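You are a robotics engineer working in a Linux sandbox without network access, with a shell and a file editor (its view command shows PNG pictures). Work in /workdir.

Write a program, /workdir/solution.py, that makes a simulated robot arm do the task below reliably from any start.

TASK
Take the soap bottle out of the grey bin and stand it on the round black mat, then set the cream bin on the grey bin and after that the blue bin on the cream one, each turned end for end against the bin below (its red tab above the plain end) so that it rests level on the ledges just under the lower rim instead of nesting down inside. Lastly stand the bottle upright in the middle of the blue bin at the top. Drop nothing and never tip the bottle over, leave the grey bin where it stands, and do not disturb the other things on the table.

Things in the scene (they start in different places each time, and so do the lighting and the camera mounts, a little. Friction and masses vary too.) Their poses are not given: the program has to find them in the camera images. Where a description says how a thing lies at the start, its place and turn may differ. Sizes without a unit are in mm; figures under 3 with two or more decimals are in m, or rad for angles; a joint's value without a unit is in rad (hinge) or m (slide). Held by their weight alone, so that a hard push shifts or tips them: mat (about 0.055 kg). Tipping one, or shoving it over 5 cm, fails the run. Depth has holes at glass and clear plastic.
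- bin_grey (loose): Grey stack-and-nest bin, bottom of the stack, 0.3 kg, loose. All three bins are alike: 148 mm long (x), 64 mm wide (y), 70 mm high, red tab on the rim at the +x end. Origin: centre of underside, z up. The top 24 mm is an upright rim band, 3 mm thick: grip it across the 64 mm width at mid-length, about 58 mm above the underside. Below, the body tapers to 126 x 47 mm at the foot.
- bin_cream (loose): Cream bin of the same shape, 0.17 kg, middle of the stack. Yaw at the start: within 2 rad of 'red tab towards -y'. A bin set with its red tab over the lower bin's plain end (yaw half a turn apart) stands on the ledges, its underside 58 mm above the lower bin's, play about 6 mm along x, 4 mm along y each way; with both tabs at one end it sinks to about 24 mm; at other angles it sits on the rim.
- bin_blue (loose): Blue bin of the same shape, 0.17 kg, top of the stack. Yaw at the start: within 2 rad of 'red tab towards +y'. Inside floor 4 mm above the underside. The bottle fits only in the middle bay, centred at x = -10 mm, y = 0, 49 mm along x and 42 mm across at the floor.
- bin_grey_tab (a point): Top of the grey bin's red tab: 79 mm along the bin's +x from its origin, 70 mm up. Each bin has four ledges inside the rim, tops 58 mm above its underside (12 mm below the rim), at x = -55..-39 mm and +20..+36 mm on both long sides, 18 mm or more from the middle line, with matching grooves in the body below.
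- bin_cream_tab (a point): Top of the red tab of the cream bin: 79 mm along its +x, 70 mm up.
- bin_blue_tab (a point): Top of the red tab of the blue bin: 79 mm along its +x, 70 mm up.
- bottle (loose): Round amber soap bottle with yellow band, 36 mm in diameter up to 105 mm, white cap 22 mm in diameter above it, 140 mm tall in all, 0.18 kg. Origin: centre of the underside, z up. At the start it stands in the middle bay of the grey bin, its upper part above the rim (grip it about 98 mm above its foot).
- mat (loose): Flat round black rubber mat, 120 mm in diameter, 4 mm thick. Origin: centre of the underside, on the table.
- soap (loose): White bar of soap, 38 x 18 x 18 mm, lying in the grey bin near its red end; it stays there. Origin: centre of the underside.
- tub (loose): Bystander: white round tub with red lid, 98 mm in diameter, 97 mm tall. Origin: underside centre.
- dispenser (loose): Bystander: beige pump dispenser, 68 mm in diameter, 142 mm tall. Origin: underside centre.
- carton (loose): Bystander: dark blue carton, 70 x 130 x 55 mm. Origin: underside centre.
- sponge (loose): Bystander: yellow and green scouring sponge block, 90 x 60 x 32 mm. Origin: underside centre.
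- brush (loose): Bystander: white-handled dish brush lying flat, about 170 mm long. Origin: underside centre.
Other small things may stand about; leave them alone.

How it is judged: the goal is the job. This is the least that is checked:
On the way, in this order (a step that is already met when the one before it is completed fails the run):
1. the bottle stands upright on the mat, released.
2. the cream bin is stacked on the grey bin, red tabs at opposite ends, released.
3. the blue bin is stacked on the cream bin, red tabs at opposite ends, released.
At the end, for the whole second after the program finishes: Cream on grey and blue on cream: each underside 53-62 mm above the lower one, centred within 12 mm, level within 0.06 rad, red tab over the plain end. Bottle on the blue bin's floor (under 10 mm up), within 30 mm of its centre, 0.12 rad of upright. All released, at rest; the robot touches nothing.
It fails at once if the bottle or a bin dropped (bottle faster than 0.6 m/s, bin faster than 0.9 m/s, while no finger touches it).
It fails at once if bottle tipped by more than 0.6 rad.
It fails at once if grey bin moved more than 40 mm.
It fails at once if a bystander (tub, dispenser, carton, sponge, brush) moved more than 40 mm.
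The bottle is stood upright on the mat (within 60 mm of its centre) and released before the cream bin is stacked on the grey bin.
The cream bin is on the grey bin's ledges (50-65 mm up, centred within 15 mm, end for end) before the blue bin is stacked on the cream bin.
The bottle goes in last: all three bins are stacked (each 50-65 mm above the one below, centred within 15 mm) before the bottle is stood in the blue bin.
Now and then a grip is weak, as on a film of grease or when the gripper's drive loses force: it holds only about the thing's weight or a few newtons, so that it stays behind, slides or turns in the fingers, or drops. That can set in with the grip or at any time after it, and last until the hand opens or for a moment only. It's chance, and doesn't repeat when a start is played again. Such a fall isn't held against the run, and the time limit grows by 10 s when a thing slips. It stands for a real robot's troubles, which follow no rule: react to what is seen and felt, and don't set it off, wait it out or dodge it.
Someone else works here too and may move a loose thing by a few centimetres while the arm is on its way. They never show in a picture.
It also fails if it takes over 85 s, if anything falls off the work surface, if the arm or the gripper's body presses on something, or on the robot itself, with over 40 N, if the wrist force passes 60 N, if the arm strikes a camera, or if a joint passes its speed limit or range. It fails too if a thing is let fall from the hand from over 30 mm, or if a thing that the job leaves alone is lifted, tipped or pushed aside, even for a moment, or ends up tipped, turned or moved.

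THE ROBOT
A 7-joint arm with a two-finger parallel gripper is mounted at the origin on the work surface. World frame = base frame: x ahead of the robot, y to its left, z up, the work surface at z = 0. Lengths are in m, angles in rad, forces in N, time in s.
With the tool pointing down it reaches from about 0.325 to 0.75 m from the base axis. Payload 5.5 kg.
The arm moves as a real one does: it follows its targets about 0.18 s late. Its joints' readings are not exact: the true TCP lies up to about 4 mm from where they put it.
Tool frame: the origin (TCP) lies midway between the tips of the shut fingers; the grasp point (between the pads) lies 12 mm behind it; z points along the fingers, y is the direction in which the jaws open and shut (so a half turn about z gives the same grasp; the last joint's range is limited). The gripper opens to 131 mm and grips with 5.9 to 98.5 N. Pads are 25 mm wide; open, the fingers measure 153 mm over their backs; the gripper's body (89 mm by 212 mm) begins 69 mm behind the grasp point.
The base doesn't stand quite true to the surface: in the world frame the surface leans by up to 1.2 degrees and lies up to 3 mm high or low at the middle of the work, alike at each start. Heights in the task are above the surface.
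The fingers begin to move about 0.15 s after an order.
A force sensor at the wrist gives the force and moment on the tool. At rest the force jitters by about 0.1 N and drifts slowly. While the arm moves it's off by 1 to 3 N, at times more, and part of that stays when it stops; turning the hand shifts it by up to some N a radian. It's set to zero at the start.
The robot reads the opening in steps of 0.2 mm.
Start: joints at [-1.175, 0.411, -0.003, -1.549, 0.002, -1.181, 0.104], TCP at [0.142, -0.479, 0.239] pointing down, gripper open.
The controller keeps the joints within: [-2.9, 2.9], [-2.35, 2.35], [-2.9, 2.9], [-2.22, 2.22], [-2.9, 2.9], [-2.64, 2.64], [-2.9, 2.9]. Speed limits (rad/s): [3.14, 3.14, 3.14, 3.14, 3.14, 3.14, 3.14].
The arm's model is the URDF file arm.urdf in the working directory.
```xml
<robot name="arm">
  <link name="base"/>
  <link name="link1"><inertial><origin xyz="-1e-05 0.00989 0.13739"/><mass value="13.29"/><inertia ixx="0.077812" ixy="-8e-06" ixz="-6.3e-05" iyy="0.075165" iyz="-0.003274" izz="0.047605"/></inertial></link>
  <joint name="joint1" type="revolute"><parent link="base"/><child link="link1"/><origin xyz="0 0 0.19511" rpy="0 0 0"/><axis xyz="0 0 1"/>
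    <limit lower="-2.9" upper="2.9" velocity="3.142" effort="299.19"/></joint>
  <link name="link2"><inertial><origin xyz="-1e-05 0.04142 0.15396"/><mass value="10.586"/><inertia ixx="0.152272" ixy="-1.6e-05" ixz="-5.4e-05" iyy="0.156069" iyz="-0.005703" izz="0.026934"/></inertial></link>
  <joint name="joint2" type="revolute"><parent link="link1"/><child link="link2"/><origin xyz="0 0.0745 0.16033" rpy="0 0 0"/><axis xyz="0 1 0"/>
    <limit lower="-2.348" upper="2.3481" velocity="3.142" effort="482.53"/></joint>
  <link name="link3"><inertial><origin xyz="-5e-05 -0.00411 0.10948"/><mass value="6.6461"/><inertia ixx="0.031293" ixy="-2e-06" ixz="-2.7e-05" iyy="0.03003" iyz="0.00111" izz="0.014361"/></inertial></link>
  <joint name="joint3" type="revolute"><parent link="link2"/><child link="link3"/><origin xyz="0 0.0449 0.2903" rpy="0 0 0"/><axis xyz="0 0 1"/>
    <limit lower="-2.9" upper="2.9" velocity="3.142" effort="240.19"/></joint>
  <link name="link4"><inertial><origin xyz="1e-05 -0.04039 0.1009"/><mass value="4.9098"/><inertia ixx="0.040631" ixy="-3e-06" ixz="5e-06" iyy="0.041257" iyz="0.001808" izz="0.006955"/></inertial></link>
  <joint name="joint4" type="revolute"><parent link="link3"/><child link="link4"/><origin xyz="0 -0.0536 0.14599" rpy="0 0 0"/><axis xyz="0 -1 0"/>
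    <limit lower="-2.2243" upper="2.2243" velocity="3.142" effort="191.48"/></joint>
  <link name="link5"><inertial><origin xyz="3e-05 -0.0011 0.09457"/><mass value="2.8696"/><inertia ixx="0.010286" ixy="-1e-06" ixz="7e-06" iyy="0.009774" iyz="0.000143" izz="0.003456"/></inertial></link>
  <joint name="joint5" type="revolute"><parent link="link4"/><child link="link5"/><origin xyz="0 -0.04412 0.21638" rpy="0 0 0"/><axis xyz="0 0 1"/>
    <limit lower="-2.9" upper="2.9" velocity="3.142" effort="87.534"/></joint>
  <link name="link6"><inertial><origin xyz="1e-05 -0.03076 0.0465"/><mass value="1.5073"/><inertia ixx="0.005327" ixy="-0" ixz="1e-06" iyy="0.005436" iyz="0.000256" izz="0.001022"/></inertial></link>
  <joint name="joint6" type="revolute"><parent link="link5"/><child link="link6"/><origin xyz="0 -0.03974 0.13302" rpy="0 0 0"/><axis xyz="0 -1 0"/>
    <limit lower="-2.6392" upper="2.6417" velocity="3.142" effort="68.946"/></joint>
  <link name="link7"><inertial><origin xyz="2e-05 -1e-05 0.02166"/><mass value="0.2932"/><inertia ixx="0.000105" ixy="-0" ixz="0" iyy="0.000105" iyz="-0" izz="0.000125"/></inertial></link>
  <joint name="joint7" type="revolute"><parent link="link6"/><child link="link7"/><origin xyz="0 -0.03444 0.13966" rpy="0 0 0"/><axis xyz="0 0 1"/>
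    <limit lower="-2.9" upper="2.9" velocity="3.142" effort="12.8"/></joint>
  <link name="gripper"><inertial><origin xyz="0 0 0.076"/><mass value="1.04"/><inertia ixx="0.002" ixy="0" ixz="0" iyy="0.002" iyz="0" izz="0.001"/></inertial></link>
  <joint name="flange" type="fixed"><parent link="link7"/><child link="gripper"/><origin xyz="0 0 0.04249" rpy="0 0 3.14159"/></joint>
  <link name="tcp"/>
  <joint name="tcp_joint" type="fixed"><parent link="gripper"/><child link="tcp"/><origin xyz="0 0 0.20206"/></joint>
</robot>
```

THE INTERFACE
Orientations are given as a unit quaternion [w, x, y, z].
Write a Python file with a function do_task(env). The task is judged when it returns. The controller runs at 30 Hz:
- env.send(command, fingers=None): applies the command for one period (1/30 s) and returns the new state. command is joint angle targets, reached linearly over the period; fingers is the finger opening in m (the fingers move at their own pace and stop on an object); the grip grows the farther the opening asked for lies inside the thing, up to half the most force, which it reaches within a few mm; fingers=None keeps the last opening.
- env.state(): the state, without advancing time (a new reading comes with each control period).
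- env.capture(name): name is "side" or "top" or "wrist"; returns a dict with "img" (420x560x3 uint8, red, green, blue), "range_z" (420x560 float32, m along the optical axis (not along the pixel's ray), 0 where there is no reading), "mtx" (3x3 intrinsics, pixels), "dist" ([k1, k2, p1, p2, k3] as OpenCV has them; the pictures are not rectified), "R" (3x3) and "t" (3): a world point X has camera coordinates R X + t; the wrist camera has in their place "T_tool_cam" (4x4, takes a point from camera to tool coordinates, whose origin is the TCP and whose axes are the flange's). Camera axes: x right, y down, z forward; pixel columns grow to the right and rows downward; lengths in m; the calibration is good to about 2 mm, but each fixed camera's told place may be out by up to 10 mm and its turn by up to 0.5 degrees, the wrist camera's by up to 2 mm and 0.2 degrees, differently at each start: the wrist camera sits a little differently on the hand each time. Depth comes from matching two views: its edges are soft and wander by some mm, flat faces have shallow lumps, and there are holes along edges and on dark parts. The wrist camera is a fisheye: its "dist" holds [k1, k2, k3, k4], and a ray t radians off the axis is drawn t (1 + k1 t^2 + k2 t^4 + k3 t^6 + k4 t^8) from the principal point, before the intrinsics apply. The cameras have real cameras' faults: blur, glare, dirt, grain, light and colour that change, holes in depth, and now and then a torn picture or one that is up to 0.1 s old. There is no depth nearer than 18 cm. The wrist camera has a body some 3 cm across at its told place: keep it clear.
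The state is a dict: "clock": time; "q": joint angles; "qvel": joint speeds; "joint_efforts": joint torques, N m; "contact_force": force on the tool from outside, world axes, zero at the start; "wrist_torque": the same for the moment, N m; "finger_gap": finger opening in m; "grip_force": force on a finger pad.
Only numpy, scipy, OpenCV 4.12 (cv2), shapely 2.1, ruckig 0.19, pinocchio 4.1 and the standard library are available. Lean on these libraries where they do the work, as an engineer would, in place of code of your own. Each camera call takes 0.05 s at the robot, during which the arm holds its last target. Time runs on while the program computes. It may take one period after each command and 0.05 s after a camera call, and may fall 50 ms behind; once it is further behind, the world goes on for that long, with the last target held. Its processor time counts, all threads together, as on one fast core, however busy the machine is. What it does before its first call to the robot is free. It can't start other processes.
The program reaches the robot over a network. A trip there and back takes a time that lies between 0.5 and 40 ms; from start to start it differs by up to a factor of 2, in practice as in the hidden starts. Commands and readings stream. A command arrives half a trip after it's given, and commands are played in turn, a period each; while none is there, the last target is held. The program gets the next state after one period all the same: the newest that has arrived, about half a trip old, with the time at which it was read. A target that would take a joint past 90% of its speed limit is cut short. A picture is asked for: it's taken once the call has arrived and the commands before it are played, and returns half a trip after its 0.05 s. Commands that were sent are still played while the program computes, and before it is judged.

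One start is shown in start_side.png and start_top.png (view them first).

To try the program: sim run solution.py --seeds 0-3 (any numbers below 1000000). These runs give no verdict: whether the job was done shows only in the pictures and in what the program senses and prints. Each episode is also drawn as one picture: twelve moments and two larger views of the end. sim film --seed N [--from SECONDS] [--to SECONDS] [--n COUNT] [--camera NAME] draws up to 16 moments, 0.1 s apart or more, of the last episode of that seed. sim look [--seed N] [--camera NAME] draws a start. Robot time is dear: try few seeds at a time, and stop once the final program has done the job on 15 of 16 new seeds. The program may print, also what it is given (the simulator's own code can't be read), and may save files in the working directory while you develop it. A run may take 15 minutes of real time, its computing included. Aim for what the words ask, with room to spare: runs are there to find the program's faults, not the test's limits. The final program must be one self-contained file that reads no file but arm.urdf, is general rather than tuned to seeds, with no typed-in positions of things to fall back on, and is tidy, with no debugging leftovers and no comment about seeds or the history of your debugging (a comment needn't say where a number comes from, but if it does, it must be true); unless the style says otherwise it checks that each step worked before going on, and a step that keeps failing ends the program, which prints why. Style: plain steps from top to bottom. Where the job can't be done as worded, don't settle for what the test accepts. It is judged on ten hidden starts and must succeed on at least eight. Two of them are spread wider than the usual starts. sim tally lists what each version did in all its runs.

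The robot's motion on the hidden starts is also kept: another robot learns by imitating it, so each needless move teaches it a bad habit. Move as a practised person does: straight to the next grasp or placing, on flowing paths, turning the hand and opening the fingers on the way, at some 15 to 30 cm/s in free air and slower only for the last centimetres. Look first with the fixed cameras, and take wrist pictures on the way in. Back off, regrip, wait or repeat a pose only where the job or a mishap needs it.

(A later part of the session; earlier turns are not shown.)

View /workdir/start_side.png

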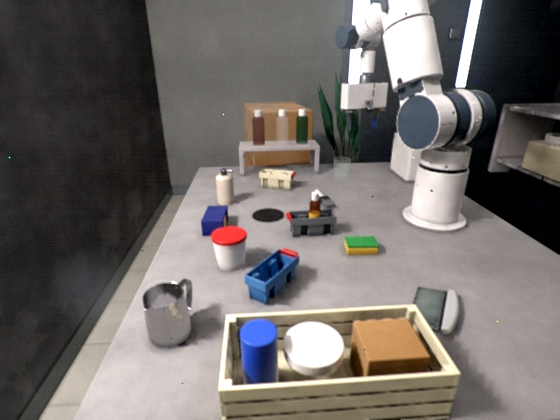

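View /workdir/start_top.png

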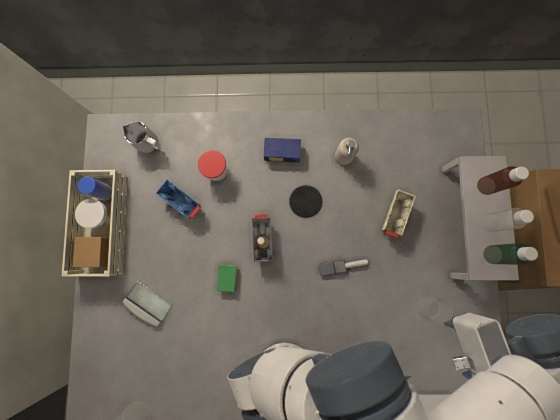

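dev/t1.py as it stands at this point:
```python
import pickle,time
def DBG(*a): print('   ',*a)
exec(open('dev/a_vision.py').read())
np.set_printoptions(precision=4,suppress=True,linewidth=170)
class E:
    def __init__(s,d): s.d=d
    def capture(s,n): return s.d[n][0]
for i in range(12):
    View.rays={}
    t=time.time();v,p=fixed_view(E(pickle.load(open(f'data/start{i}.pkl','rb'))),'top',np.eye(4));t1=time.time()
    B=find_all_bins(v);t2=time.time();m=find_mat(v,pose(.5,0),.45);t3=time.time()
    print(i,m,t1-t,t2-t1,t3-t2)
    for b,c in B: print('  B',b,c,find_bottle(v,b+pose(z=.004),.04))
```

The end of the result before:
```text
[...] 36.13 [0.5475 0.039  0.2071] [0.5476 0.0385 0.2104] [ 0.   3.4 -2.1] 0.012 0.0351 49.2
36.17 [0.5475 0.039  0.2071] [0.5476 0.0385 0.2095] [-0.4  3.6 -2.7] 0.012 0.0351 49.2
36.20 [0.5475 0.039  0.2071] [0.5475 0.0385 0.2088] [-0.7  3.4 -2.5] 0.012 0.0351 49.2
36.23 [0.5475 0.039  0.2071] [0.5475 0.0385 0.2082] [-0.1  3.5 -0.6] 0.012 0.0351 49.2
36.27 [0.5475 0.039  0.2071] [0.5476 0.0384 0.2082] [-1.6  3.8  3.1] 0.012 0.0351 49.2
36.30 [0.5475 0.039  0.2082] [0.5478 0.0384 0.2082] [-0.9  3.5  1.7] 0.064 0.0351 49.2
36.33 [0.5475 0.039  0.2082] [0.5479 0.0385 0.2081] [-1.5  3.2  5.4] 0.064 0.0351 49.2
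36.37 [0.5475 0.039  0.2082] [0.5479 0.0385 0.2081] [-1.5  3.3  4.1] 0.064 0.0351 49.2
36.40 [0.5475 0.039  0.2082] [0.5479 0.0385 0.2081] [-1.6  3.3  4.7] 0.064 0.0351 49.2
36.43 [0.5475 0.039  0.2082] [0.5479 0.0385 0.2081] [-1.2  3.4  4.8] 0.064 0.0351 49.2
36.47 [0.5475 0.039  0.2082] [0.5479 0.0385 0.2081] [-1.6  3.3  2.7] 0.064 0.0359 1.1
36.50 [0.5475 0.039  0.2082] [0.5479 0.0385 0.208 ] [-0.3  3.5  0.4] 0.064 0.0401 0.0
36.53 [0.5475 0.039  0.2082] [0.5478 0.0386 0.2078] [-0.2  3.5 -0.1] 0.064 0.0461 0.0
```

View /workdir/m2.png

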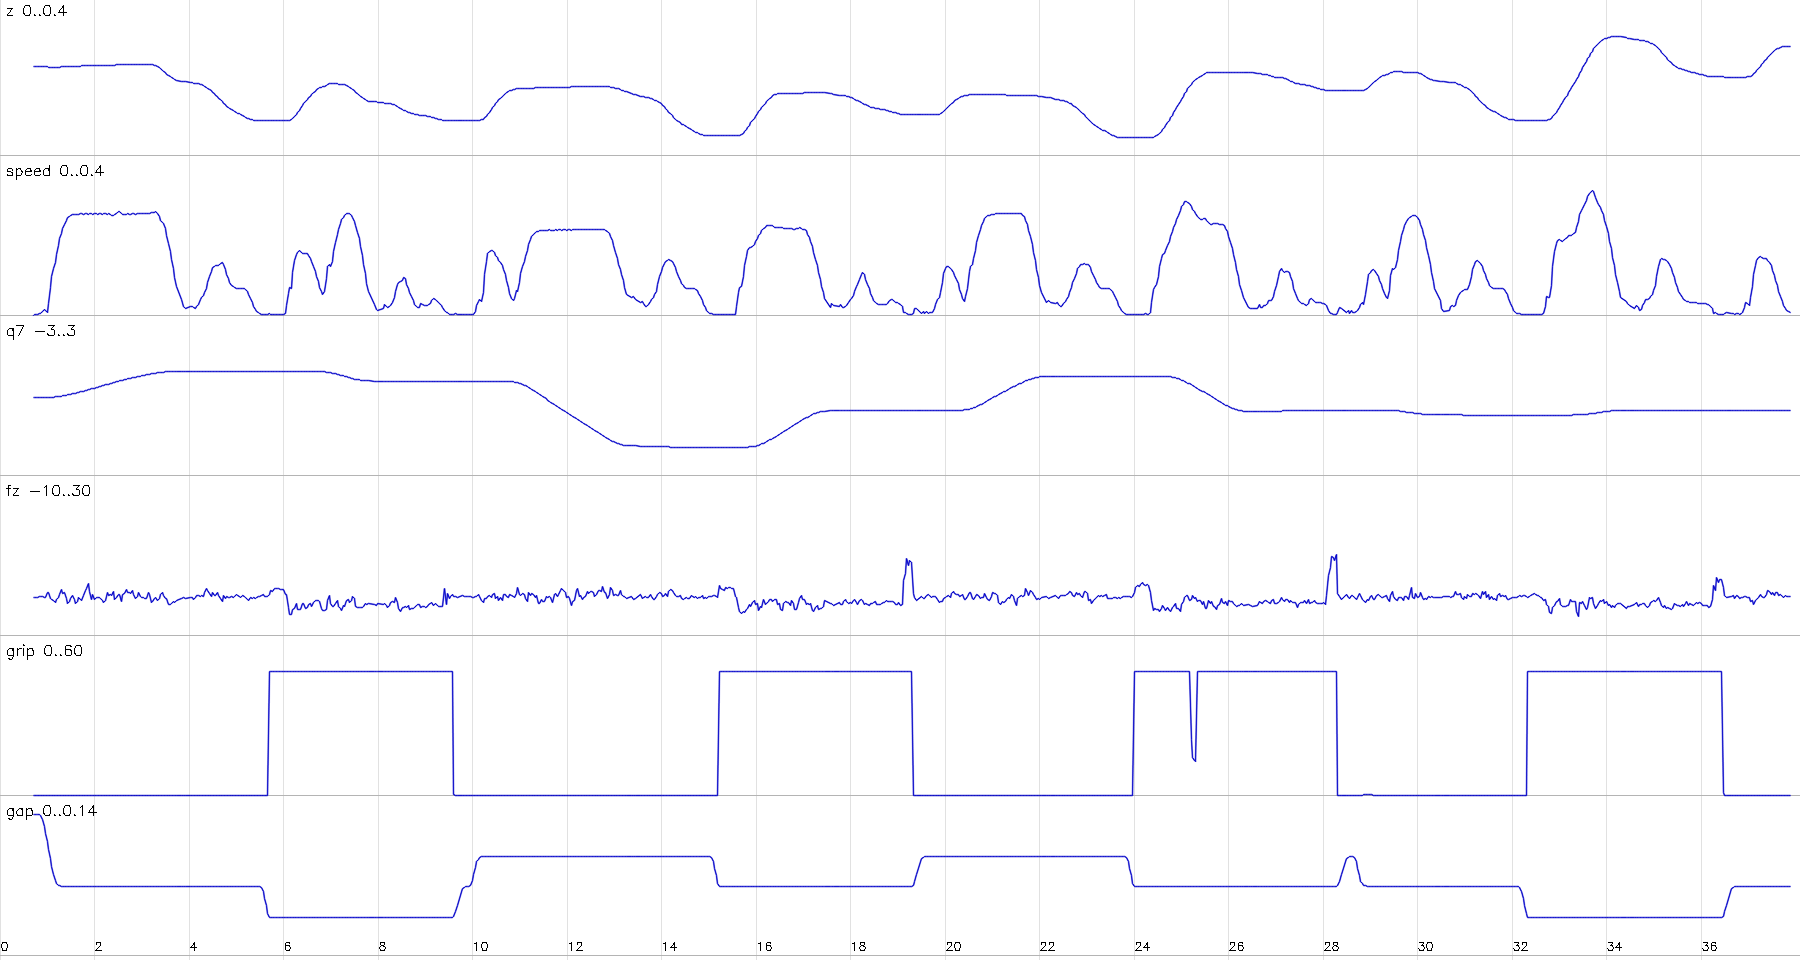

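```bash
cd /workdir; cat > dev/t3.py <<'E'
import sys,pickle
def DBG(*a,**k):pass
exec(open('dev/a_vision.py').read())
np.set_printoptions(precision=4,suppress=True,linewidth=200)
R=pickle.load(open(f'data/run1.pkl','rb'));O=[];S=[]
for t,tag,i,fr,n,f,hand,held,ih in R['ov']:
    v=View('wrist',R['caps'][i][1],fr)
    if held=='bottle' :
        P=into(hand@matrix(ih),v.points.reshape(-1,3));k=(np.hypot(P[:,0],P[:,1])<.03)&(P[:,2]>-.02);P=P[k];C=v.image.reshape(-1,3)[k]
        im=np.zeros((500,300,3),np.uint8)
        for p,c in zip(P,C): cv2.circle(im,(int(np.hypot(*p[:2])*1e4),int(450-p[2]*5e3)),1,(c[::-1]*1.5).tolist(),-1)
        for z in range(0,90,10): cv2.putText(im,str(z),(0,450-z*5),0,.4,(255,)*3);cv2.line(im,(0,450-z*5),(100,450-z*5),(90,)*3)
        cv2.line(im,(180,0),(180,500),(90,)*3);S.append(im)
        if len(S)==1:
            im=cv2.resize(v.image[...,::-1],None,fx=4,fy=4,interpolation=cv2.INTER_CUBIC)
            for r,z in((.0185,.02),(.0185,.06),(.011,.105),(.011,.14)):
                for u in v.project(transform(hand@matrix(ih),circle_points(r,z)[:,:3])): cv2.circle(im,tuple((u*4+1.5).round().astype(int)),1,(0,255,0),-1)
            Z=cv2.resize(im[620:1240,1030:1650],(500,500))
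        continue
    if held: F=hand@matrix(ih)
    elif 'bin' in n and tag=='sight': F=matrix(f)
    else: continue
    F=fit_edges(v,RIM_EDGES[:-32],F,.003,.03)
    g=grid(np.arange(-.035,.035,.0002),np.arange(-.085,.085,.0002),[.058])[:,[1,0,2]]
    c=v.sample(v.project(transform(F,g)).reshape(350,-1,2))[0];c=np.clip(c/c.mean()*110,0,255).astype(np.uint8)[...,::-1].copy()
    for x in range(-70,80,10): cv2.line(c,(425+5*x,150),(425+5*x,200),(0,255,0));cv2.putText(c,str(x),(425+5*x,180),0,.4,(0,255,0))
    O.append(c[:,:850])
cv2.imwrite('m.png',np.vstack([np.hstack(O[0:4:2]),np.hstack(O[4:8:2]),np.hstack(S+[Z])]))
E
python3 dev/t3.py
```

View /workdir/m.png

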